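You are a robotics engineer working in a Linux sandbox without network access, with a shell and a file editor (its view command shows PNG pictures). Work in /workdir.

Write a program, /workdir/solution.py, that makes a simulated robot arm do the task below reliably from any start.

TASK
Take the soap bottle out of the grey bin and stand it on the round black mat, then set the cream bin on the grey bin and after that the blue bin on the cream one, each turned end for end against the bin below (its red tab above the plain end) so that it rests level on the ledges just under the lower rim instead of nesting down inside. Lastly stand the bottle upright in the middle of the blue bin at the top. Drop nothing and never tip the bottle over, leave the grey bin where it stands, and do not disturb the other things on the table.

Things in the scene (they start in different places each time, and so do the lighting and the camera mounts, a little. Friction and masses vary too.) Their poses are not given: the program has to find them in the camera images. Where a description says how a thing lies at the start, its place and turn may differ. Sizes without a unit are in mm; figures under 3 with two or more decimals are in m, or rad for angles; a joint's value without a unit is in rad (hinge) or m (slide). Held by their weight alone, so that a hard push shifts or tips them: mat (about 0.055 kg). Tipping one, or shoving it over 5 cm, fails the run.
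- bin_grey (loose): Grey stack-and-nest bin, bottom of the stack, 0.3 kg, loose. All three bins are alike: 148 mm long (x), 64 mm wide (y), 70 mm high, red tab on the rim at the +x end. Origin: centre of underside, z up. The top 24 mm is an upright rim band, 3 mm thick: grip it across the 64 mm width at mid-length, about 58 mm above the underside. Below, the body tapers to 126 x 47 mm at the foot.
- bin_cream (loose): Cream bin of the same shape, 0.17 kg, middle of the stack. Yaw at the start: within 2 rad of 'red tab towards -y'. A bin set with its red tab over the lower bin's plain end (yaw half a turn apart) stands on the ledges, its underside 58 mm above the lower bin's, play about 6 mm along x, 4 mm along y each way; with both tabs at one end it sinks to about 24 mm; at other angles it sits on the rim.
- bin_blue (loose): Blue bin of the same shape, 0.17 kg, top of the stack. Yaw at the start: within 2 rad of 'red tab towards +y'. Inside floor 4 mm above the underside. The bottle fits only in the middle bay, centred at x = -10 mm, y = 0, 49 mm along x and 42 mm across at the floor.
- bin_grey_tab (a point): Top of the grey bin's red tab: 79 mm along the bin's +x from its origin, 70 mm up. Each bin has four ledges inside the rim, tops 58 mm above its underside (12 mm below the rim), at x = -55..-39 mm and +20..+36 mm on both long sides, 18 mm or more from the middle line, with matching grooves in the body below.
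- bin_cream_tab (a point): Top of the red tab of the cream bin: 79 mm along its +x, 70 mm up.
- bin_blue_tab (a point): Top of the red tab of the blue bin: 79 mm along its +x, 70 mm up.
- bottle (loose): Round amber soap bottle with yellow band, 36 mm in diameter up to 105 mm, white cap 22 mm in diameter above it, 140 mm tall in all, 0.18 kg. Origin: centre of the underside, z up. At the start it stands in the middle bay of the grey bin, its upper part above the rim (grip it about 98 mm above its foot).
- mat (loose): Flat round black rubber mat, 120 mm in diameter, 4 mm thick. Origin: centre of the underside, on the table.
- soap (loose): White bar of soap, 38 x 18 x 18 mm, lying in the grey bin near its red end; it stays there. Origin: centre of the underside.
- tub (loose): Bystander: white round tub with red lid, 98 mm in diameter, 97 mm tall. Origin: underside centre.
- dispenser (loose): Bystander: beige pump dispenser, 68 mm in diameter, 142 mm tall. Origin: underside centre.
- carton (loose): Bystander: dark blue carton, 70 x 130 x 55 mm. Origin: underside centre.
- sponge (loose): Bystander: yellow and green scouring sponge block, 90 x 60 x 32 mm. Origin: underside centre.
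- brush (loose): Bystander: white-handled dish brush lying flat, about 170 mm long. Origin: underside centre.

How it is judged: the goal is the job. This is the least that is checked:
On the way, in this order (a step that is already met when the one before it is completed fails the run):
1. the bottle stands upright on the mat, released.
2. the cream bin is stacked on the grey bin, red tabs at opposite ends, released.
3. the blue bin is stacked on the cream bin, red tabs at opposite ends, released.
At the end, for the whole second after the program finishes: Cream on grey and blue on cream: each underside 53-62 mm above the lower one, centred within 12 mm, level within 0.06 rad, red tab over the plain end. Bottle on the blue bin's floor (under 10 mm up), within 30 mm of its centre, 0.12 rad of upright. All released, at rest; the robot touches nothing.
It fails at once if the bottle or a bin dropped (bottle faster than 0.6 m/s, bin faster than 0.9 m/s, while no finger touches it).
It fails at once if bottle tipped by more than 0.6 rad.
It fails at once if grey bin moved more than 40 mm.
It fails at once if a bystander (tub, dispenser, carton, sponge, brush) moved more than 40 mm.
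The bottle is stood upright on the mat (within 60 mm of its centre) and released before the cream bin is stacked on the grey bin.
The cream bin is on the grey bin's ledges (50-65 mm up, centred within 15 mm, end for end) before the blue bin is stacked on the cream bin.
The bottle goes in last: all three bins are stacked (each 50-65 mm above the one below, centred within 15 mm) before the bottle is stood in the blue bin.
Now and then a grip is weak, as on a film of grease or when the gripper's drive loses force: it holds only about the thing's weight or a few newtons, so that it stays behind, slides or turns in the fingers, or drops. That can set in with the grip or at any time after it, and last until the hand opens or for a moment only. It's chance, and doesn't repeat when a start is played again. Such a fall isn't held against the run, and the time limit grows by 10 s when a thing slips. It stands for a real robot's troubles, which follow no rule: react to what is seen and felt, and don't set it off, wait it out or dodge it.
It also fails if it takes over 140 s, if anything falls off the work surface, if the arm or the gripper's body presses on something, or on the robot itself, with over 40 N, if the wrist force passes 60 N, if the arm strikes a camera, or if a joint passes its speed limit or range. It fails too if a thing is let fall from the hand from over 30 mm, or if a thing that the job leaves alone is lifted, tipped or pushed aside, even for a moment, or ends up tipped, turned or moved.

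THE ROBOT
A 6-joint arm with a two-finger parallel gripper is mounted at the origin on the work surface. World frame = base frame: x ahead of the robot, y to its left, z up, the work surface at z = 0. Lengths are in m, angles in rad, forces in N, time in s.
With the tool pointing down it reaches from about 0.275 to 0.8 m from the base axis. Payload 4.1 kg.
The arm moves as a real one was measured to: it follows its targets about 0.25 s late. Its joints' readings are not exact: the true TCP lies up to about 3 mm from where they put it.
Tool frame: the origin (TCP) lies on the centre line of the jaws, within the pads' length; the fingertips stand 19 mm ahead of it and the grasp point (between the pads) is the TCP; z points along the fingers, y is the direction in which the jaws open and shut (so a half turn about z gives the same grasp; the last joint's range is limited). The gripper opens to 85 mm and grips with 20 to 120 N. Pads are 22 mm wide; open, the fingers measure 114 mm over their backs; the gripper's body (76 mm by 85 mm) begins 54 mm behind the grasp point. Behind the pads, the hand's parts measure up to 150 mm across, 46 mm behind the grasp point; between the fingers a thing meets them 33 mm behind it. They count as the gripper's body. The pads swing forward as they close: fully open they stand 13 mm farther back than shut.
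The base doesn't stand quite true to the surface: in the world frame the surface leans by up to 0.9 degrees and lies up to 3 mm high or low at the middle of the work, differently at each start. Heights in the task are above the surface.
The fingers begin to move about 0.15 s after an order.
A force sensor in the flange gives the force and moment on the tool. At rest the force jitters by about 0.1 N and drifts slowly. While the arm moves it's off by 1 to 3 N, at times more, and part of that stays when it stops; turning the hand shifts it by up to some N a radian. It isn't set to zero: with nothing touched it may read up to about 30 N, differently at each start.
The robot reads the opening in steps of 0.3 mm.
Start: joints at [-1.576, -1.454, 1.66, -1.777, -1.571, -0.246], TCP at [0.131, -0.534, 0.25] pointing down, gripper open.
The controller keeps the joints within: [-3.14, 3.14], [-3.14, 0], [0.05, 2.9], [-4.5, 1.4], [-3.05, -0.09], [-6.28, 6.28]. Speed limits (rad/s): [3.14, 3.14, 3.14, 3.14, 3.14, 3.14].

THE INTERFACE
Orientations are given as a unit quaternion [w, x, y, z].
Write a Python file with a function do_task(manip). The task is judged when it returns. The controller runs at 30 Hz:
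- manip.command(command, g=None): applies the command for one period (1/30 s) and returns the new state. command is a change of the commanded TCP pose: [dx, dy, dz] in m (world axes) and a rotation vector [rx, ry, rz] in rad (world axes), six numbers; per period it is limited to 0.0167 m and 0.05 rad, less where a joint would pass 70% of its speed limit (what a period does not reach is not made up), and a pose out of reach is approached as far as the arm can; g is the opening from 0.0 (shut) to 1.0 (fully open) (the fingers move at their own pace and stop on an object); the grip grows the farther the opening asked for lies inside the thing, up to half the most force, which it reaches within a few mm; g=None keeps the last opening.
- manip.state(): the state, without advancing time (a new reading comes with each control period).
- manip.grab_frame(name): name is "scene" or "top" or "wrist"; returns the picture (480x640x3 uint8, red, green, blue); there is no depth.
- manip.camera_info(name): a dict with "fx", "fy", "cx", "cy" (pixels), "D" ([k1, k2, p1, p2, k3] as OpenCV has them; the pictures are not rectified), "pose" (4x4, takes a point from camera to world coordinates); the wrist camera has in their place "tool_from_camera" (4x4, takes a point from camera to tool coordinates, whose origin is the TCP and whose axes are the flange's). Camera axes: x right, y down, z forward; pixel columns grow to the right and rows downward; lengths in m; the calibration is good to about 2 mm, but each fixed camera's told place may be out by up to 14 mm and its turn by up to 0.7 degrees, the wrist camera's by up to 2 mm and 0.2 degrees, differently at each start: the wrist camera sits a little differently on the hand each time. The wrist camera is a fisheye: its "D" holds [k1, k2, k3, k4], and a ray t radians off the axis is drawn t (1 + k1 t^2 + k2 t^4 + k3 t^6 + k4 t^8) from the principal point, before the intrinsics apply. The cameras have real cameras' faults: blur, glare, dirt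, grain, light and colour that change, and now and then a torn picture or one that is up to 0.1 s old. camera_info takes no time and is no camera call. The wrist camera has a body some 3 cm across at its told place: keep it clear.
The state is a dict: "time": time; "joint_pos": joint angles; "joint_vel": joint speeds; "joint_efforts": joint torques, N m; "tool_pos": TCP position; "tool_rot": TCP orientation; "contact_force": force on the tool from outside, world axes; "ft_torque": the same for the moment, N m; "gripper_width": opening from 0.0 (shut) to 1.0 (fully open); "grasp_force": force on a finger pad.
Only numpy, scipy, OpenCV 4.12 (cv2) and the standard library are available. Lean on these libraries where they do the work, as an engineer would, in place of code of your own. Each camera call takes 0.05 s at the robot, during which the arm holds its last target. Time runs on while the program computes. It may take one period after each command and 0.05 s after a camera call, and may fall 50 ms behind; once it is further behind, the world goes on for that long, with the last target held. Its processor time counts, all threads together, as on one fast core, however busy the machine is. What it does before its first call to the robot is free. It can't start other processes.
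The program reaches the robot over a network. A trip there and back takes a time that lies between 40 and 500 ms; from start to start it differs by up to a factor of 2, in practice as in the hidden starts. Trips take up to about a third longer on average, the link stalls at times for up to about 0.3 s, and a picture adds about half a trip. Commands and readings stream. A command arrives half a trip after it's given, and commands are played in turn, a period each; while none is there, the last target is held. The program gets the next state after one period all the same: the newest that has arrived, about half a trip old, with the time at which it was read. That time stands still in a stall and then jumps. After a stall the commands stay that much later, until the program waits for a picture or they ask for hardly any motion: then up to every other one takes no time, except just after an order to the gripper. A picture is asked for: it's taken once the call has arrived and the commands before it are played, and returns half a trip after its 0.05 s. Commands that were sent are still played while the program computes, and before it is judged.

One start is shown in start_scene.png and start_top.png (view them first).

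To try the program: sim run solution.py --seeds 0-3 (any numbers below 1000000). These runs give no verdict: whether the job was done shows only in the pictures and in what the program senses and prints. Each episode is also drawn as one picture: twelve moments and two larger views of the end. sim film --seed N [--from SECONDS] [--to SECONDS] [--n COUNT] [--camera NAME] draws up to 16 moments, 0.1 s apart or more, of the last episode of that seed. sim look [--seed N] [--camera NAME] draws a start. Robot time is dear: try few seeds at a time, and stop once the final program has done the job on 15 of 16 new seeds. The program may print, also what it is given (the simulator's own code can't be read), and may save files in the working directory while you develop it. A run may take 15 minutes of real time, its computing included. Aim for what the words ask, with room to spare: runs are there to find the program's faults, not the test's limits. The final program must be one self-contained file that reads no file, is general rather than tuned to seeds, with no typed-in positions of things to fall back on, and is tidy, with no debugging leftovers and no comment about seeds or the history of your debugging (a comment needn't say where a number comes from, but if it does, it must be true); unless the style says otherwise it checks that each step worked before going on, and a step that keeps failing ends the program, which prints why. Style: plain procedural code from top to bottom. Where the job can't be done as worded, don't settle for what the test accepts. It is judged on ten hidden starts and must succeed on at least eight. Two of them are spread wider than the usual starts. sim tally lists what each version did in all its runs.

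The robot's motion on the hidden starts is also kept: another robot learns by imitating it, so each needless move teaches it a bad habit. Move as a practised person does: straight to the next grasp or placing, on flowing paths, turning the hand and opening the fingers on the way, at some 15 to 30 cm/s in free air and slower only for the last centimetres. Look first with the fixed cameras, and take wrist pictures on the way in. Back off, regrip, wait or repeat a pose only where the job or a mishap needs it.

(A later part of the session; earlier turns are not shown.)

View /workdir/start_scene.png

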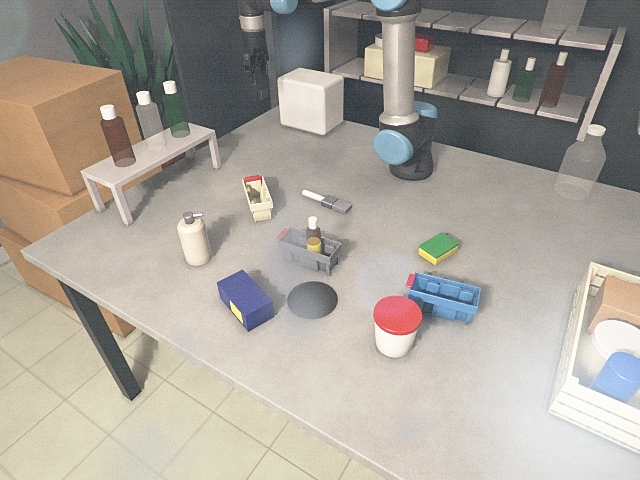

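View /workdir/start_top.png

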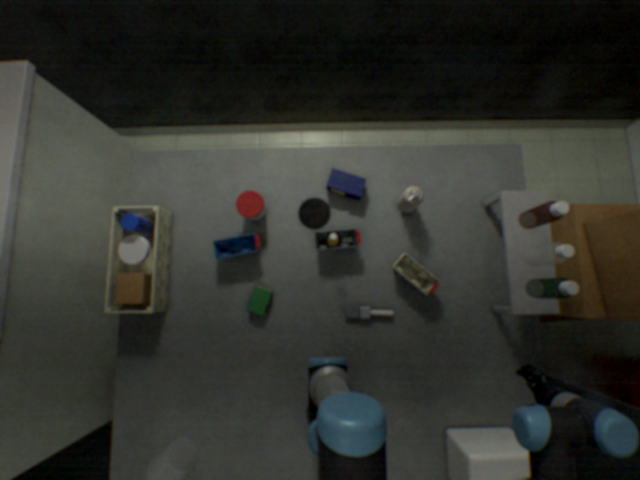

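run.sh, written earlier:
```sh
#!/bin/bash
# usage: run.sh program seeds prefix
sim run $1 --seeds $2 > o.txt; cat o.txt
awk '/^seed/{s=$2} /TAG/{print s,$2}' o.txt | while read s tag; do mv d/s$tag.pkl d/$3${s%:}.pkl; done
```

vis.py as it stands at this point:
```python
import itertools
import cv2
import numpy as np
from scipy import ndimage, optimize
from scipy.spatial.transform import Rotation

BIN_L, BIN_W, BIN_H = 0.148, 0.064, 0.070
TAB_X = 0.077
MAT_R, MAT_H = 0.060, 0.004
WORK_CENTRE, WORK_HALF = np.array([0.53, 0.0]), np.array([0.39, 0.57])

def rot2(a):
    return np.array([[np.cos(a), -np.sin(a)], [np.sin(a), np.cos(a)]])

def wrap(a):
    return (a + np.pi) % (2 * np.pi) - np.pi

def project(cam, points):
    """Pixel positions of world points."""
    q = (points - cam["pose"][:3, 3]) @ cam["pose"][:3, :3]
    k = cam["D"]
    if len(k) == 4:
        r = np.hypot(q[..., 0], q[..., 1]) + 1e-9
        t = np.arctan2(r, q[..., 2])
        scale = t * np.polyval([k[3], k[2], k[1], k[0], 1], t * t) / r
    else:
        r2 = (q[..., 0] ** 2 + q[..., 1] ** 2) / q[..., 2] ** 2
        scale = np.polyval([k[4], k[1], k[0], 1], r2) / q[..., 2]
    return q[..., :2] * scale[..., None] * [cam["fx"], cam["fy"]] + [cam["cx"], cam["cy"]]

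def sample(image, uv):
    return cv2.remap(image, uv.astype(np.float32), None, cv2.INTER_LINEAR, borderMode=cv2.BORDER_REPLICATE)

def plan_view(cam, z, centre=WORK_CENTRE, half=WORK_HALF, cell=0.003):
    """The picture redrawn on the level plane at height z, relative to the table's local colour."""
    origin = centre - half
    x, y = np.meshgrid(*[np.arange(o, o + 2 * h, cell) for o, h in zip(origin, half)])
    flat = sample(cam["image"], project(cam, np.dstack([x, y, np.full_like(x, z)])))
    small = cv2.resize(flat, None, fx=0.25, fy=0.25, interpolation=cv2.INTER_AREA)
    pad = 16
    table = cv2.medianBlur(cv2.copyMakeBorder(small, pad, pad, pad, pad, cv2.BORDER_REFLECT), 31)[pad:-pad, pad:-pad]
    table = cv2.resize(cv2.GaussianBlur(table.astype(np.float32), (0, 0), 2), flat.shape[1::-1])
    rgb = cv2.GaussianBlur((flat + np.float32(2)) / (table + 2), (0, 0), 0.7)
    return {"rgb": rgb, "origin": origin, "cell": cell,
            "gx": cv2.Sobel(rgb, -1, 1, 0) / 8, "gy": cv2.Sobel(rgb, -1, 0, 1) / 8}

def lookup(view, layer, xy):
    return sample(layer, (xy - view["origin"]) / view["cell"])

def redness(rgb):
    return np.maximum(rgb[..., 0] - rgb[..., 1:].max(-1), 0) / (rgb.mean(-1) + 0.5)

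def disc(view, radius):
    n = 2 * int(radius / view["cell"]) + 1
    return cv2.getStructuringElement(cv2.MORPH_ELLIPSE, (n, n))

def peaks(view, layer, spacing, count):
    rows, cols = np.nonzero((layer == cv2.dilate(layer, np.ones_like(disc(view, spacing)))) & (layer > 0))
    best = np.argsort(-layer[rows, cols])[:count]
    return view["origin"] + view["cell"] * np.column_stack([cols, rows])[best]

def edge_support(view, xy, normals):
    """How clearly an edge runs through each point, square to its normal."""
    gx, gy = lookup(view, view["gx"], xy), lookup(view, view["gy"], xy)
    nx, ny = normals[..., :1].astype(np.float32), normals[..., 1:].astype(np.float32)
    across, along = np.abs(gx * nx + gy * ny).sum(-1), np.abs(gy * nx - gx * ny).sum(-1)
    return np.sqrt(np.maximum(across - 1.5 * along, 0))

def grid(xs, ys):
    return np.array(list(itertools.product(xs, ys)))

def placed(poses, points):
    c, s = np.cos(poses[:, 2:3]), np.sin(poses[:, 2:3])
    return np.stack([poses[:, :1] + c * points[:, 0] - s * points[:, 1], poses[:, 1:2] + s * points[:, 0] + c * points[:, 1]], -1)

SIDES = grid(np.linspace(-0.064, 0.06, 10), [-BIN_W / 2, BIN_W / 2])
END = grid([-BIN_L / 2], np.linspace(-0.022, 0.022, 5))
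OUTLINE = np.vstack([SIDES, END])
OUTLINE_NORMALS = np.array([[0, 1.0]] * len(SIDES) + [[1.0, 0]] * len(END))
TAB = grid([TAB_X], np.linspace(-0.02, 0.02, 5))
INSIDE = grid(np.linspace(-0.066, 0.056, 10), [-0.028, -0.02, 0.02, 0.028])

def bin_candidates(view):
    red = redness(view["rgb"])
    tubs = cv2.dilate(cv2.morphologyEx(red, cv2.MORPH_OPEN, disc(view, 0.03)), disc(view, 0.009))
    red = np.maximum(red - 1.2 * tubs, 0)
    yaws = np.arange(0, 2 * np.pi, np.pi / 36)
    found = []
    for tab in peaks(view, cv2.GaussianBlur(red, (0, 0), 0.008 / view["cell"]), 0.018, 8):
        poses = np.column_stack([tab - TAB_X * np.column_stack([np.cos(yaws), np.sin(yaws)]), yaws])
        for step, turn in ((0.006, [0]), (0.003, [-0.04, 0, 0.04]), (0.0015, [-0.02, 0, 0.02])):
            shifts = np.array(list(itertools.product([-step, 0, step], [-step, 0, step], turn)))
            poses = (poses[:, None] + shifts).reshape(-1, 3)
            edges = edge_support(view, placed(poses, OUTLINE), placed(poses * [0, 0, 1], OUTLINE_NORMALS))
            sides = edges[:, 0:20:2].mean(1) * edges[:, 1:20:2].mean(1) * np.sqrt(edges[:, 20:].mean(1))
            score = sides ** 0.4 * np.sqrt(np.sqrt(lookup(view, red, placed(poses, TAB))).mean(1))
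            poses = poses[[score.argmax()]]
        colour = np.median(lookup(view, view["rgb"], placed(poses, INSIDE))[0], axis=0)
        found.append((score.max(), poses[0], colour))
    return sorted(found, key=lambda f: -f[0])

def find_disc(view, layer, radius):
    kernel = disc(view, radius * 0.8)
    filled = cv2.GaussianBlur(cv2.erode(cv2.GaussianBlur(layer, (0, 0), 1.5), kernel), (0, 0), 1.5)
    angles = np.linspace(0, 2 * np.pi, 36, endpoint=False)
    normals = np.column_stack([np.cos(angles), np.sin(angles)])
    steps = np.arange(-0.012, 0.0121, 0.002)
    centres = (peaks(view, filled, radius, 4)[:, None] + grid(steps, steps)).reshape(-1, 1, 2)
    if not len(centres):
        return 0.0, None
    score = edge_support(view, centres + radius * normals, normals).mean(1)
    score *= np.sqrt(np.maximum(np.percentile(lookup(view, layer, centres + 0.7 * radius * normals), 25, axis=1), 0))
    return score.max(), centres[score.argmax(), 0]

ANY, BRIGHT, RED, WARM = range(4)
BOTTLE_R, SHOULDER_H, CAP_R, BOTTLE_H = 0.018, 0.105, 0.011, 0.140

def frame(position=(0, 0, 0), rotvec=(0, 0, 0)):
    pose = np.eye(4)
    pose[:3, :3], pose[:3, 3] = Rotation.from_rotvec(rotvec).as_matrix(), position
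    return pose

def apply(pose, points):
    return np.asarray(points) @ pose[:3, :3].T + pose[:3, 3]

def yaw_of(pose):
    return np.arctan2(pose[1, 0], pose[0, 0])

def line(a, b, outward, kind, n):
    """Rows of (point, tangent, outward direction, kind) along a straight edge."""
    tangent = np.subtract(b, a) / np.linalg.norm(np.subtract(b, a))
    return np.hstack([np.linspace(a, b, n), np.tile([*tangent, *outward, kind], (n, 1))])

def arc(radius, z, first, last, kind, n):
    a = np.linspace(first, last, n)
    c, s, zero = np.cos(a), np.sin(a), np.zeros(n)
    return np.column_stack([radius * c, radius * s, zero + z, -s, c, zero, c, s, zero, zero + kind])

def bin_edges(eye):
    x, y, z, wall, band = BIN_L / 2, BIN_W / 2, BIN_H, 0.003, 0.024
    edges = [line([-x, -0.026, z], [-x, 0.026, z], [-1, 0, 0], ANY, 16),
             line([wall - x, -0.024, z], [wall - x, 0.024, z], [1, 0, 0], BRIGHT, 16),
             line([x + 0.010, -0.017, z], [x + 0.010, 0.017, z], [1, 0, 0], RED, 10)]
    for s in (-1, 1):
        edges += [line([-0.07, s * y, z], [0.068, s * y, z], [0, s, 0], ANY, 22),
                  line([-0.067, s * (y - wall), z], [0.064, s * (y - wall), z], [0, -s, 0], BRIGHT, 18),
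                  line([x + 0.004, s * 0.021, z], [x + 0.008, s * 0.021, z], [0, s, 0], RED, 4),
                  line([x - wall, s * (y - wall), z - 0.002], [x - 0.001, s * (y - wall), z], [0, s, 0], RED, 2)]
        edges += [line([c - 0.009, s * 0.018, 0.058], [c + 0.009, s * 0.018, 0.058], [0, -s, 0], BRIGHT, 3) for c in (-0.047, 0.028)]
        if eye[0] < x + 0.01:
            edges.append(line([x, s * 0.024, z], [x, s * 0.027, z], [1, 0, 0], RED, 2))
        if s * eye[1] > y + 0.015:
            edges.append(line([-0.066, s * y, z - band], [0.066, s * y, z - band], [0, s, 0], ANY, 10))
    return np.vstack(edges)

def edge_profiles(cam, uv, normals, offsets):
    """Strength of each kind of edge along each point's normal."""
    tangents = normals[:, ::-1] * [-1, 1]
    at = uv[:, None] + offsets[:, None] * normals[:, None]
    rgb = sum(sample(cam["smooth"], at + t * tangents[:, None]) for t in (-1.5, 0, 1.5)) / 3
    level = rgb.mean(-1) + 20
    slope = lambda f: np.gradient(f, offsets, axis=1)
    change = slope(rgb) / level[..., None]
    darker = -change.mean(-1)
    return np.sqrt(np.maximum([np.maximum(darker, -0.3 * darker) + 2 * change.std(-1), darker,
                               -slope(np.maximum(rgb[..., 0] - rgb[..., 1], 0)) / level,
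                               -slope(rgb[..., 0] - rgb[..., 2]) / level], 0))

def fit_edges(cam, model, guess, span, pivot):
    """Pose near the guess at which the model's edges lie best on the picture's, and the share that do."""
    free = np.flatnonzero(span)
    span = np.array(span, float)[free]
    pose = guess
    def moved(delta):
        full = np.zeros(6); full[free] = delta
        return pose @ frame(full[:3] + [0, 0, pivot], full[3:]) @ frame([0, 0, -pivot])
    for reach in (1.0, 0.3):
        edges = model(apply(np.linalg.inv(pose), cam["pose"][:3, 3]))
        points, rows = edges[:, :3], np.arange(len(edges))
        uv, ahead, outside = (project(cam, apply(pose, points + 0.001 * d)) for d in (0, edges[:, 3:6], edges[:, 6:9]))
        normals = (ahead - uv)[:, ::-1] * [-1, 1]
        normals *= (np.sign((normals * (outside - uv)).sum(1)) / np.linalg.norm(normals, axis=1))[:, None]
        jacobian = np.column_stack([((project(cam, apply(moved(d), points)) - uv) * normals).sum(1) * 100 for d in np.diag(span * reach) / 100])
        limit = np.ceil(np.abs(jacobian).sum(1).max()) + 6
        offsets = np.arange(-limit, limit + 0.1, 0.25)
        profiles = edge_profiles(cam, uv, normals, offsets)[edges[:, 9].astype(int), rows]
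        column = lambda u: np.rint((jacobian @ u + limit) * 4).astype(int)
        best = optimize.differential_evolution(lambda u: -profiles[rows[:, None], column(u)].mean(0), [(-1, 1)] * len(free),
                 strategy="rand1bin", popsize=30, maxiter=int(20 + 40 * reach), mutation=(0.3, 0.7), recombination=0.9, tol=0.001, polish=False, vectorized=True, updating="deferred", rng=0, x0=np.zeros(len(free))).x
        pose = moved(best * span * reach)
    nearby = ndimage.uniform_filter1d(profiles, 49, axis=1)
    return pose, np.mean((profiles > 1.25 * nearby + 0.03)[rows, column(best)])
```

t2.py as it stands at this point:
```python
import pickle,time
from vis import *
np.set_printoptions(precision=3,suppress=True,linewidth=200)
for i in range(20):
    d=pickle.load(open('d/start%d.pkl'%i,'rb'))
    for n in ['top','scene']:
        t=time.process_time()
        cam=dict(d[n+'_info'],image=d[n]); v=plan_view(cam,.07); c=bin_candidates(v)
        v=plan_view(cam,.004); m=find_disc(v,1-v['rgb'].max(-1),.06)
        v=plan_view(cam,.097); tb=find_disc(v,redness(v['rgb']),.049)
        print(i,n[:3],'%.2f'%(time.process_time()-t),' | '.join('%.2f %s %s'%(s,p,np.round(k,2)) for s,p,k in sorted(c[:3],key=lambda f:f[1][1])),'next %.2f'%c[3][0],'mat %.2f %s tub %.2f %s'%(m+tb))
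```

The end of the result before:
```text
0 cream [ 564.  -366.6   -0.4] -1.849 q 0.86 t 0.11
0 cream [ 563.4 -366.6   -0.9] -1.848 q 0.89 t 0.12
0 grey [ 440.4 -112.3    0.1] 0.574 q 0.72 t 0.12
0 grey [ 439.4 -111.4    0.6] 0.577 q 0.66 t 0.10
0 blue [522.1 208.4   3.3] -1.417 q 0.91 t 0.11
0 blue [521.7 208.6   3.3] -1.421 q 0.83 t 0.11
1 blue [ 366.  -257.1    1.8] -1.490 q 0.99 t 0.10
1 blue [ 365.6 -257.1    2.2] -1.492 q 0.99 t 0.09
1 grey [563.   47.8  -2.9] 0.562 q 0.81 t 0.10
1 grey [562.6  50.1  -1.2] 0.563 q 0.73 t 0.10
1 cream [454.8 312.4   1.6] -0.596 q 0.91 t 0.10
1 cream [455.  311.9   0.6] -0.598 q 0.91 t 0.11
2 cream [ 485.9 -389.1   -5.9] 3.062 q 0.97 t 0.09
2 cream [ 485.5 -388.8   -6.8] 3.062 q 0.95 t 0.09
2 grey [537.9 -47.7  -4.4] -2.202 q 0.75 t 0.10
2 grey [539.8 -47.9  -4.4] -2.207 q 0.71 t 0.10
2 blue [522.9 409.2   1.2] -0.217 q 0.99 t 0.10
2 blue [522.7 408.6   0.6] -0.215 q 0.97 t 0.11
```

```bash
cd /workdir; cat >> vis.py <<'E'

def bottle_edges(eye):
    facing, distance = np.arctan2(eye[1], eye[0]), np.hypot(eye[0], eye[1])
    edges = [arc(CAP_R, BOTTLE_H, facing + 1.3, facing + 2 * np.pi - 1.3, BRIGHT, 24)]
    for radius, low, high, kind, n in ((CAP_R, 0.122, 0.138, BRIGHT, 5), (BOTTLE_R, 0.03, 0.102, WARM, 14)):
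        for s in (-1, 1):
            a = facing + s * np.arccos(min(radius / distance, 1))
            out = np.array([np.cos(a), np.sin(a), 0])
            edges.append(line(radius * out + [0, 0, low], radius * out + [0, 0, high], out, kind, n))
    return np.vstack(edges)
E
cat vis.py mot0.py > probe.py; cat >> probe.py <<'E'
def wp(arm,tag):
    wait(arm,.4); c=pic(arm,'wrist',tag); return dict(c,smooth=cv2.GaussianBlur(c['image'].astype(np.float32),(0,0),.6))
def fb(cam,p):
    P=bin_candidates(plan_view(cam,.07,p[:2],np.array([.15,.15]),.002))[0][1]
    T,q=fit_edges(cam,bin_edges,frame([*P[:2],0],[0,0,P[2]]),[.01,.007,.012,0,0,.07],.07); print(T[:3,3],yaw_of(T),q); return T
def creep(arm,zmin,lim=8):
    f0=wait(arm,.7)['contact_force']; r=[]
    while arm['cmd'][2]>zmin:
        s=step(arm,arm['cmd']-[0,0,.00013,0]); f=s['contact_force']-f0; r.append('%.1f/%.1f/%.1f'%(arm['cmd'][2]*1e3,s['tool_pos'][2]*1e3,f[2]))
        if f[2]>lim: break
    for i in range(18):
        s=step(arm,arm['cmd']); f=s['contact_force']-f0; r.append('%.1f/%.1f/%.1f'%(arm['cmd'][2]*1e3,s['tool_pos'][2]*1e3,f[2]))
    print(' '.join(r[-50::2]))
def grip(arm,g):
    r=[]
    for i in range(36):
        s=step(arm,arm['cmd'],g); r.append('%.1f/%.0f/%.1f'%(s['gripper_width']*85,s['grasp_force'],s['contact_force'][2]))
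    print('grip',' '.join(r[::2]))
def do_task(m):
    s=m.state(); T=hand_pose(s)
    arm=dict(m=m,cmd=np.r_[s['tool_pos'],np.arctan2(T[1,0],T[0,0])])
    b=coarse(arm); v=plan_view(LOG['pics'][0],.004); mat=find_disc(v,1-v['rgb'].max(-1),.06)[1]
    go(arm,[.3,-.35,.27,arm['cmd'][3]])
    p=b['grey']; yaw=arm['cmd'][3]+wrap(2*(p[2]-arm['cmd'][3]))/2
    go(arm,[p[0],p[1],.18,yaw]); cam=wp(arm,('grey',p)); G=fb(cam,p); off=G[:2,3]-p[:2]; mat=mat+off
    B,q=fit_edges(cam,bottle_edges,G@frame([-.01,0,.004]),[.01,.01,0,0,0,0],.1); print(B[:3,3],q,apply(np.linalg.inv(G),B[:3,3]))
    x,y,z=B[:3,3]
    go(arm,[x,y,z+.112,yaw],.1,g=.55); creep(arm,z+.098,2); go(arm,arm['cmd']+[0,0,.003,0]); h=arm['cmd'][2]-z
    grip(arm,.3); wp(arm,'heldbottle'); go(arm,[x,y,.21,yaw]); wp(arm,'heldbottle'); go(arm,[*mat,.21,yaw]); wp(arm,'heldbottle')
    go(arm,[*mat,z+h+.008,yaw]); creep(arm,z+h-.008,3); wp(arm,'heldbottle'); grip(arm,.7); go(arm,[*mat,.19,yaw]); wp(arm,'bottle')
    p=b['cream']+[*off,0]; yaw=arm['cmd'][3]+wrap(2*(p[2]-arm['cmd'][3]))/2
    go(arm,[p[0],p[1],.19,yaw],g=1); C=fb(wp(arm,('cream',p)),p); yaw+=wrap(2*(yaw_of(C)-yaw))/2; x,y,z=C[:3,3]
    go(arm,[x,y,z+.058,yaw]); wait(arm,.3); grip(arm,.62); wp(arm,'heldbin'); go(arm,[x,y,.22,yaw]); wp(arm,'heldbin')
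    yaw+=wrap(yaw_of(G)+np.pi-yaw_of(C)); x,y,z=G[:3,3]
    go(arm,[x,y,.22,yaw]); go(arm,[x,y,z+.15,yaw]); wp(arm,'heldbin'); go(arm,[x,y,z+.132,yaw]); creep(arm,z+.108,3); wp(arm,'heldbin'); grip(arm,1); wp(arm,'rel'); go(arm,[x,y,.19,yaw]); fb(wp(arm,'rel'),[x,y]*np.ones(2))
    save()
E
time ./run.sh probe.py 2 gr
python3 -c "
import pickle,cv2,numpy as np
d=pickle.load(open('d/gr2.pkl','rb')); P=[p['image'][120:400,220:420] for p in d['pics'][1:]]; P+=[P[0]*0]*(14-len(P))
cv2.imwrite('v.png',cv2.resize(np.vstack([np.hstack(P[:7]),np.hstack(P[7:14])])[...,::-1],None,fx=1.5,fy=1.5,interpolation=cv2.INTER_CUBIC))"
```

View /workdir/v.png

```text
seed 2: ran (55.31 s, 0.42 s of it while the program computed)
  peaks (forces smoothed over 0.04 s; joint_speed as a share of its limit): {'wrist_N': 33.06, 'joint_speed': 0.55}
  printed:
    [ 0.53968379 -0.04562422 -0.00171035] -2.2047312399351777 0.8266666666666667
    [ 0.54452292 -0.03988418  0.00228965] 0.9516129032258065 [-0.00749108  0.00049896  0.004     ]
    104.3/107.6/0.1 104.0/107.2/-0.1 103.8/106.9/-0.2 103.5/106.7/-0.6 103.2/106.5/0.1 103.0/106.1/0.1 102.7/105.9/0.1 102.5/105.7/0.3 102.2/105.4/-0.0 101.9/105.3/-0.0 101.7/105.2/0.0 101.4/104.9/0.2 101.2/104.4/0.3 100.9/104.2/0.9 100.6/103.9/0.5 100.4/103.7/0.6 100.2/103.4/0.6 100.2/103.2/0.4 100.2/102.8/-0.1 100.2/102.5/0.3 100.2/102.3/0.5 100.2/102.1/0.6 100.2/101.8/0.3 100.2/101.6/0.8 100.2/101.2/0.5
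    grip 46.8/0/-11.3 46.8/0/-11.0 46.8/0/-11.1 46.8/0/-11.0 46.8/0/-11.0 46.8/0/-11.3 46.8/0/-10.9 46.8/0/-11.4 46.8/0/-11.1 46.8/0/-11.3 46.8/0/-11.5 33.8/60/-11.4 33.8/60/-10.1 33.8/60/-10.8 33.8/60/-10.9 33.8/60/-11.3 33.8/60/-11.4 33.8/60/-11.3
    105.8/109.0/1.4 105.5/108.4/1.0 105.3/108.1/1.0 105.0/107.9/1.1 104.7/107.6/1.1 104.5/107.4/1.4 104.2/107.3/1.3 104.0/107.0/1.2 103.7/106.7/1.1 103.4/106.4/1.5 103.2/106.1/0.8 102.9/105.8/0.8 102.7/105.5/0.9 102.4/105.2/1.1 102.1/105.2/0.7 101.9/105.0/1.3 101.8/104.8/4.9 101.8/104.8/5.3 101.8/104.8/8.0 101.8/104.6/14.5 101.8/104.6/15.9 101.8/104.6/17.0 101.8/104.6/19.1 101.8/104.5/25.2 101.8/104.4/27.6
    grip 33.8/64/20.1 33.8/64/20.4 33.8/64/20.3 33.8/64/20.3 33.8/64/20.1 33.8/64/20.2 33.8/64/20.3 33.8/64/20.2 33.8/64/20.1 33.8/64/20.3 43.3/0/-12.1 53.2/0/-10.9 58.6/0/-10.8 59.6/0/-10.9 59.6/0/-10.8 59.6/0/-10.8 59.6/0/-10.6 59.6/0/-10.7
    [ 0.48630765 -0.39075333 -0.00578295] 3.0545720450578533 1.0
    grip 85.0/0/-11.0 85.0/0/-10.1 85.0/0/-10.8 85.0/0/-11.7 85.0/0/-11.9 85.0/0/-12.1 85.0/0/-11.3 85.0/0/-11.5 85.0/0/-12.0 85.0/0/-11.7 85.0/0/-11.5 82.5/0/-11.3 65.9/0/-11.3 62.7/68/-5.6 62.7/69/-5.3 62.7/69/-4.8 62.7/69/-4.6 62.7/69/-4.6
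    116.4/119.6/-0.1 116.1/119.5/-0.1 115.9/119.3/0.0 115.6/118.9/-0.0 115.3/118.6/0.1 115.1/118.3/-0.3 114.8/118.0/-0.7 114.6/117.9/-0.3 114.3/117.6/-0.2 114.0/117.2/-0.2 113.8/117.0/0.4 113.5/116.7/0.5 113.3/116.5/0.4 113.0/116.4/0.3 112.7/116.2/-0.0 112.5/116.0/0.4 112.3/115.6/4.4 112.3/115.5/6.0 112.3/115.4/7.7 112.3/115.3/9.5 112.3/115.2/11.6 112.3/115.1/13.4 112.3/114.9/16.7 112.3/114.8/18.9 112.3/114.7/21.4
    grip 62.7/72/21.3 62.7/72/21.1 62.7/72/21.1 62.7/72/21.2 62.7/72/21.1 62.7/72/21.1 62.7/72/20.9 62.7/72/21.1 62.7/72/20.9 62.7/72/21.0 68.5/0/-11.3 77.4/0/-11.0 84.7/0/-11.0 85.0/0/-10.7 85.0/0/-10.9 85.0/0/-10.8 85.0/0/-10.6 85.0/0/-11.0
    [ 0.52819666 -0.0332808  -0.01187693] 0.93371358091878 0.47333333333333333
    TAG 475367
seed 2 drawn, picture: /workdir/pics/film_24_2.png
1 run

real	1m1.163s
user	0m0.034s
sys	0m0.018s
```

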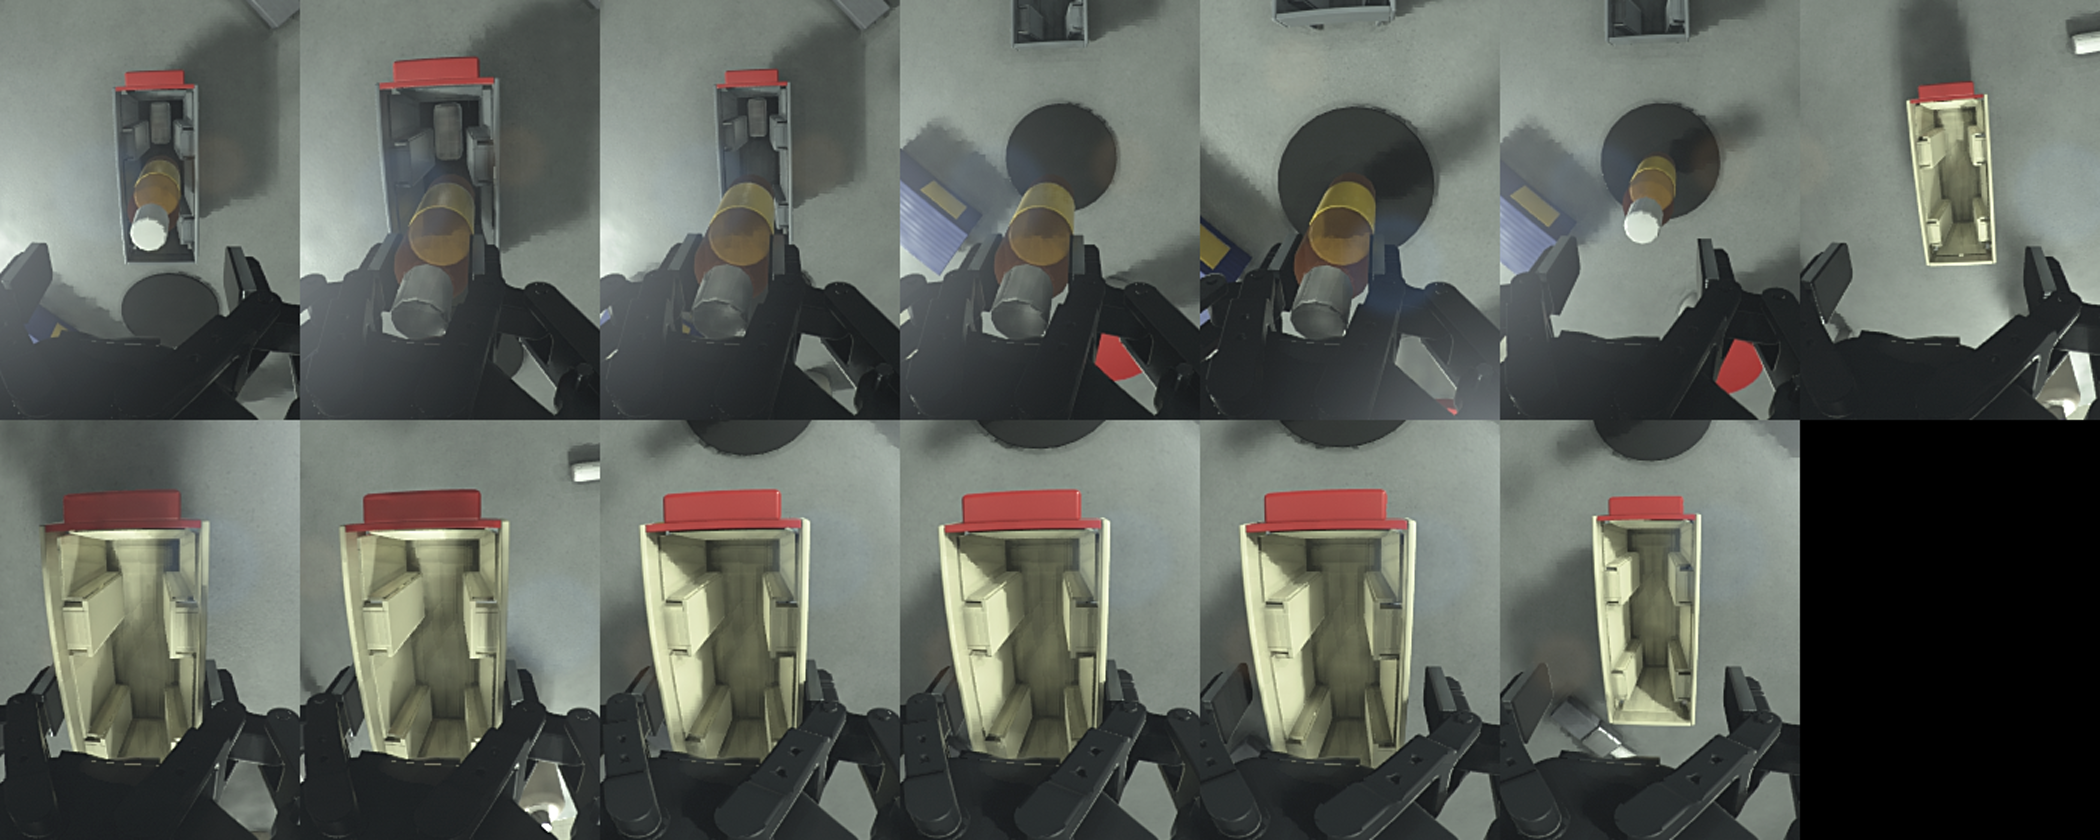

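```bash
cd /workdir; cat > t5.py <<'E'
import pickle,time
from vis import *
np.set_printoptions(precision=2,suppress=True,linewidth=200)
d=pickle.load(open('d/gr2.pkl','rb'))
B=frame([0.54452292,-0.03988418,0.00228965]); ims=[]
for cam in d['pics'][1:3]:
    eye=cam['pose'][:3,3]-B[:3,3]; f=np.arctan2(eye[1],eye[0])
    im=cv2.resize(cam['image'][210:350,260:360],None,fx=8,fy=8,interpolation=cv2.INTER_CUBIC); im=cv2.convertScaleAbs(im,alpha=1.7); ims.append(im.copy())
    for r,z in [(.018,0),(.018,.02),(.018,.07),(.018,.105),(.011,.118),(.011,.14)]:
        for u in project(cam,apply(B,arc(r,z,0,6.28,0,30)[:,:3])): cv2.circle(im,tuple(np.rint((u-[260,210])*8+3.5).astype(int)),2,(0,255,255),-1)
    ims.append(im)
cv2.imwrite('v.png',cv2.resize(np.hstack(ims),None,fx=.62,fy=.62,interpolation=cv2.INTER_AREA)[...,::-1])
for i in range(3):
  d=pickle.load(open('d/hov%d.pkl'%i,'rb')); st=d['st']
  for p in d['pics'][2:4]:
    k=p['i']; print([(round(s['time']-p['state']['time'],2),round(float(np.linalg.norm(st[k-1][0][:3]-s['tool_pos'])*1e3),1)) for c,g,s in st[k-22:k:2]])
E
python3 t5.py
```

View /workdir/v.png

```text
[(-1.43, 55.0), (-1.37, 55.0), (-1.24, 55.0), (-1.17, 54.8), (-1.11, 52.9), (-1.08, 50.8), (-1.02, 45.2), (-0.92, 33.9), (-0.86, 24.4), (-0.78, 15.3), (-0.72, 9.6)]
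[(-1.54, 128.2), (-1.42, 100.7), (-1.36, 85.7), (-1.27, 66.3), (-1.21, 54.9), (-1.14, 43.1), (-1.08, 33.8), (-1.02, 24.6), (-0.97, 19.6), (-0.91, 13.1), (-0.84, 8.3)]
[(-1.29, 55.0), (-1.22, 54.9), (-1.17, 54.1), (-1.09, 49.5), (-1.02, 42.3), (-0.97, 35.1), (-0.91, 24.9), (-0.84, 16.2), (-0.77, 10.1), (-0.69, 5.4), (-0.62, 3.3)]
[(-1.28, 67.3), (-1.23, 58.1), (-1.16, 46.9), (-1.09, 36.7), (-1.01, 25.7), (-0.94, 18.5), (-0.91, 15.3), (-0.84, 10.2), (-0.75, 5.3), (-0.69, 3.5), (-0.62, 2.1)]
[(-1.51, 55.0), (-1.44, 55.0), (-1.38, 55.0), (-1.33, 55.0), (-1.27, 54.9), (-1.18, 54.0), (-1.12, 50.7), (-1.04, 42.8), (-0.97, 32.9), (-0.91, 22.7), (-0.84, 14.6)]
[(-1.53, 110.6), (-1.4, 81.7), (-1.35, 71.7), (-1.28, 59.2), (-1.27, 56.2), (-1.13, 35.0), (-1.07, 26.2), (-1.0, 18.8), (-0.96, 15.0), (-0.89, 10.2), (-0.82, 6.2)]
```

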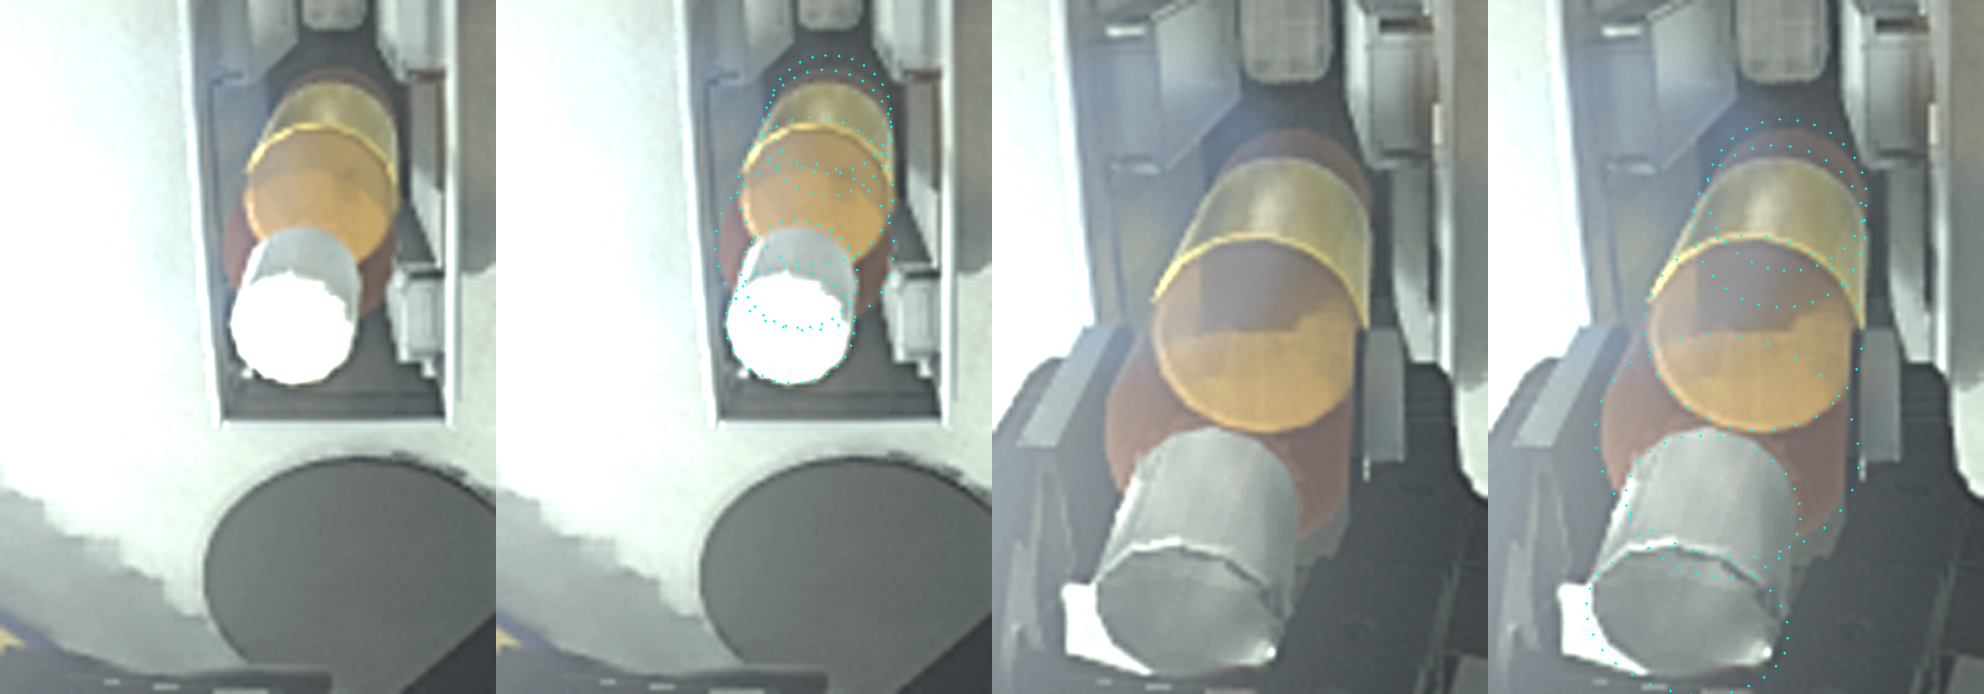

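```bash
cd /workdir; python3 - <<'E'
s=open('vis.py').read()
s=s.replace("ANY, BRIGHT, RED, WARM = range(4)","ANY, BRIGHT, RED, WARM, YELLOW = range(5)")
s=s.replace("-slope(rgb[..., 0] - rgb[..., 2]) / level]","-slope(rgb[..., 0] - rgb[..., 2]) / level, -slope(rgb[..., 1] - rgb[..., 2]) / level]")
open('vis.py','w').write(s)
E
cat > t6.py <<'E'
import pickle
from vis import *
np.set_printoptions(precision=3,suppress=True,linewidth=200)
d=pickle.load(open('d/gr2.pkl','rb'))
def sc(cam,T,e):
    p=e[:,:3]; uv,a,o=(project(cam,apply(T,p+.001*k)) for k in (0,e[:,3:6],e[:,6:9]))
    n=(a-uv)[:,::-1]*[-1,1]; n*=(np.sign((n*(o-uv)).sum(1))/np.linalg.norm(n,axis=1))[:,None]
    return edge_profiles(cam,uv,n,np.array([-.5,0,.5]))[e[:,9].astype(int),np.arange(len(e)),1].mean()
for idx,x0 in (((1,2),[.5445,-.0399]),((5,6),d['pics'][5]['state']['tool_pos'][:2])):
  cams=[d['pics'][i] for i in idx]
  for c in cams: c['smooth']=cv2.GaussianBlur(c['image'].astype(np.float32),(0,0),.7)
  def f(p):
    t=0
    for c in cams:
        e=c['pose'][:2,3]-p[:2]; a=np.arctan2(e[1],e[0])
        E=np.vstack([arc(p[2],p[3],a+1.7,a+4.58,YELLOW,14),arc(p[2]+p[8],p[3],a-1.2,a+1.2,BRIGHT,14),arc(p[2],p[4],a-1.3,a+1.3,YELLOW,14),arc(p[5],p[6],a-1.3,a+1.3,ANY,10),arc(p[5],p[7],a+1.5,a+4.78,ANY,14)])
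        t+=sc(c,frame([p[0],p[1],.002]),E)
    return -t
  r=optimize.differential_evolution(f,[(x0[0]-.004,x0[0]+.004),(x0[1]-.004,x0[1]+.004),(.0165,.019),(.062,.078),(.015,.035),(.01,.012),(.11,.124),(.134,.144),(0,.001)],maxiter=60,popsize=10,rng=0,polish=False)
  print(r.x*1e3,r.fun)
E
python3 t6.py
cat > t7.py <<'E'
import pickle,time
from vis import *
np.set_printoptions(precision=3,suppress=True,linewidth=200)
ims=[]
for i in range(20):
    d=pickle.load(open('d/start%d.pkl'%i,'rb'))
    top,scene=[dict(d[n+'_info'],image=d[n]) for n in ('top','scene')]
    bins=[c[1] for c in bin_candidates(plan_view(top,.07))[:3]]
    v=plan_view(scene,.07); red=cv2.GaussianBlur(redness(v['rgb']),(0,0),1)
    st=np.arange(-.06,.061,.003); sh=grid(st,st); P=np.array(bins)
    s=edge_support(v,placed(P,OUTLINE).reshape(-1,2)+sh[:,None],placed(P*[0,0,1],OUTLINE_NORMALS).reshape(-1,2)).mean(1)*np.sqrt(lookup(v,red,placed(P,TAB).reshape(-1,2)+sh[:,None])).mean(1)
    off=sh[s.argmax()]
    L=[]
    for z in (.03,.06,.09):
        v=plan_view(scene,z,WORK_CENTRE+off); c=cv2.GaussianBlur(v['rgb'],(0,0),1.5); r,g,b=np.moveaxis(c/c.mean(-1,keepdims=True),-1,0)
        L.append(((r-b>.08)&(r-b<.5)&(r-g>.25*(r-b))&(g>b)&(c.mean(-1)>.7)).astype(np.float32))
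    k=disc(v,.03).astype(np.float32); S=cv2.filter2D(np.mean(L,0),-1,k/k.sum()); S=cv2.GaussianBlur(S,(0,0),2)
    pk=peaks(v,S,.05,3); print(i,off,pk.ravel(),lookup(v,S,pk[None]))
    im=d['top'].copy()
    for z in (0,.14): cv2.circle(im,tuple(project(top,np.r_[pk[0],z]).round().astype(int)),1,(255,0,255),-1)
    u=project(top,np.r_[pk[0],.07]).astype(int); ims.append(cv2.resize(im[u[1]-25:u[1]+25,u[0]-25:u[0]+25],None,fx=4,fy=4))
cv2.imwrite('v.png',np.vstack([np.hstack(ims[:10]),np.hstack(ims[10:])])[...,::-1])
E
python3 t7.py
```

View /workdir/v.png

```text
[546.884 -37.885  18.604  64.914  23.747  10.876 112.6   134.844   0.987] -0.6135111451148987
[650.947 110.859  18.972  65.816  22.925  10.705 114.189 137.563   0.571] -0.6833755373954773
0 [-0.018 -0.003] [ 0.713 -0.219  0.557 -0.33   0.383  0.243] [[0.926 0.851 0.184]]
1 [ 0.036 -0.009] [ 0.512 -0.366  0.71  -0.252  0.53   0.273] [[0.614 0.317 0.285]]
2 [0.009 0.036] [ 0.671  0.603  0.773 -0.261  0.497  0.603] [[0.948 0.931 0.511]]
3 [0.012 0.018] [ 0.755 -0.192  0.698  0.585  0.506  0.408] [[0.926 0.887 0.492]]
4 [-0.009 -0.006] [ 0.692 -0.324  0.377  0.384  0.692  0.165] [[0.965 0.915 0.138]]
5 [ 0.012 -0.015] [ 0.77  -0.273  0.554 -0.336  0.797  0.225] [[0.582 0.193 0.142]]
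6 [0.009 0.003] [ 0.782 -0.192  0.524 -0.378  0.389 -0.408] [[0.91  0.412 0.249]]
7 [-0.012  0.015] [ 0.758 -0.231  0.548  0.321  0.737  0.219] [[0.949 0.233 0.142]]
8 [0.024 0.009] [ 0.785 -0.189  0.668  0.576  0.497  0.576] [[0.822 0.607 0.587]]
9 [-0.009  0.003] [ 0.788 -0.228  0.419 -0.303  0.725  0.234] [[0.519 0.208 0.174]]
10 [0.009 0.015] [ 0.773 -0.246  0.605  0.306  0.551  0.024] [[0.945 0.252 0.183]]
11 [ 0.015 -0.006] [ 0.761 -0.291  0.599  0.201  0.401 -0.576] [[0.839 0.748 0.439]]
12 [0.012 0.   ] [ 0.578 -0.18   0.737 -0.324  0.689  0.198] [[0.629 0.487 0.19 ]]
13 [-0.015  0.   ] [ 0.431 -0.351  0.743 -0.282  0.902  0.021] [[0.866 0.713 0.203]]
14 [0.012 0.   ] [ 0.743 -0.234  0.524 -0.435  0.749  0.186] [[0.68  0.279 0.172]]
15 [0.018 0.006] [ 0.47   0.447  0.509 -0.414  0.761 -0.252] [[0.763 0.684 0.648]]
16 [0.027 0.03 ] [ 0.701  0.597  0.482  0.597  0.755 -0.279] [[0.855 0.855 0.685]]
17 [ 0.033 -0.009] [ 0.752 -0.186  0.434  0.423  0.71   0.201] [[0.452 0.204 0.159]]
18 [0.009 0.006] [ 0.539  0.423  0.776 -0.264  0.761  0.219] [[0.927 0.725 0.174]]
19 [-0.018 -0.012] [ 0.71  -0.255  0.404  0.237  0.824  0.057] [[0.955 0.909 0.154]]
```

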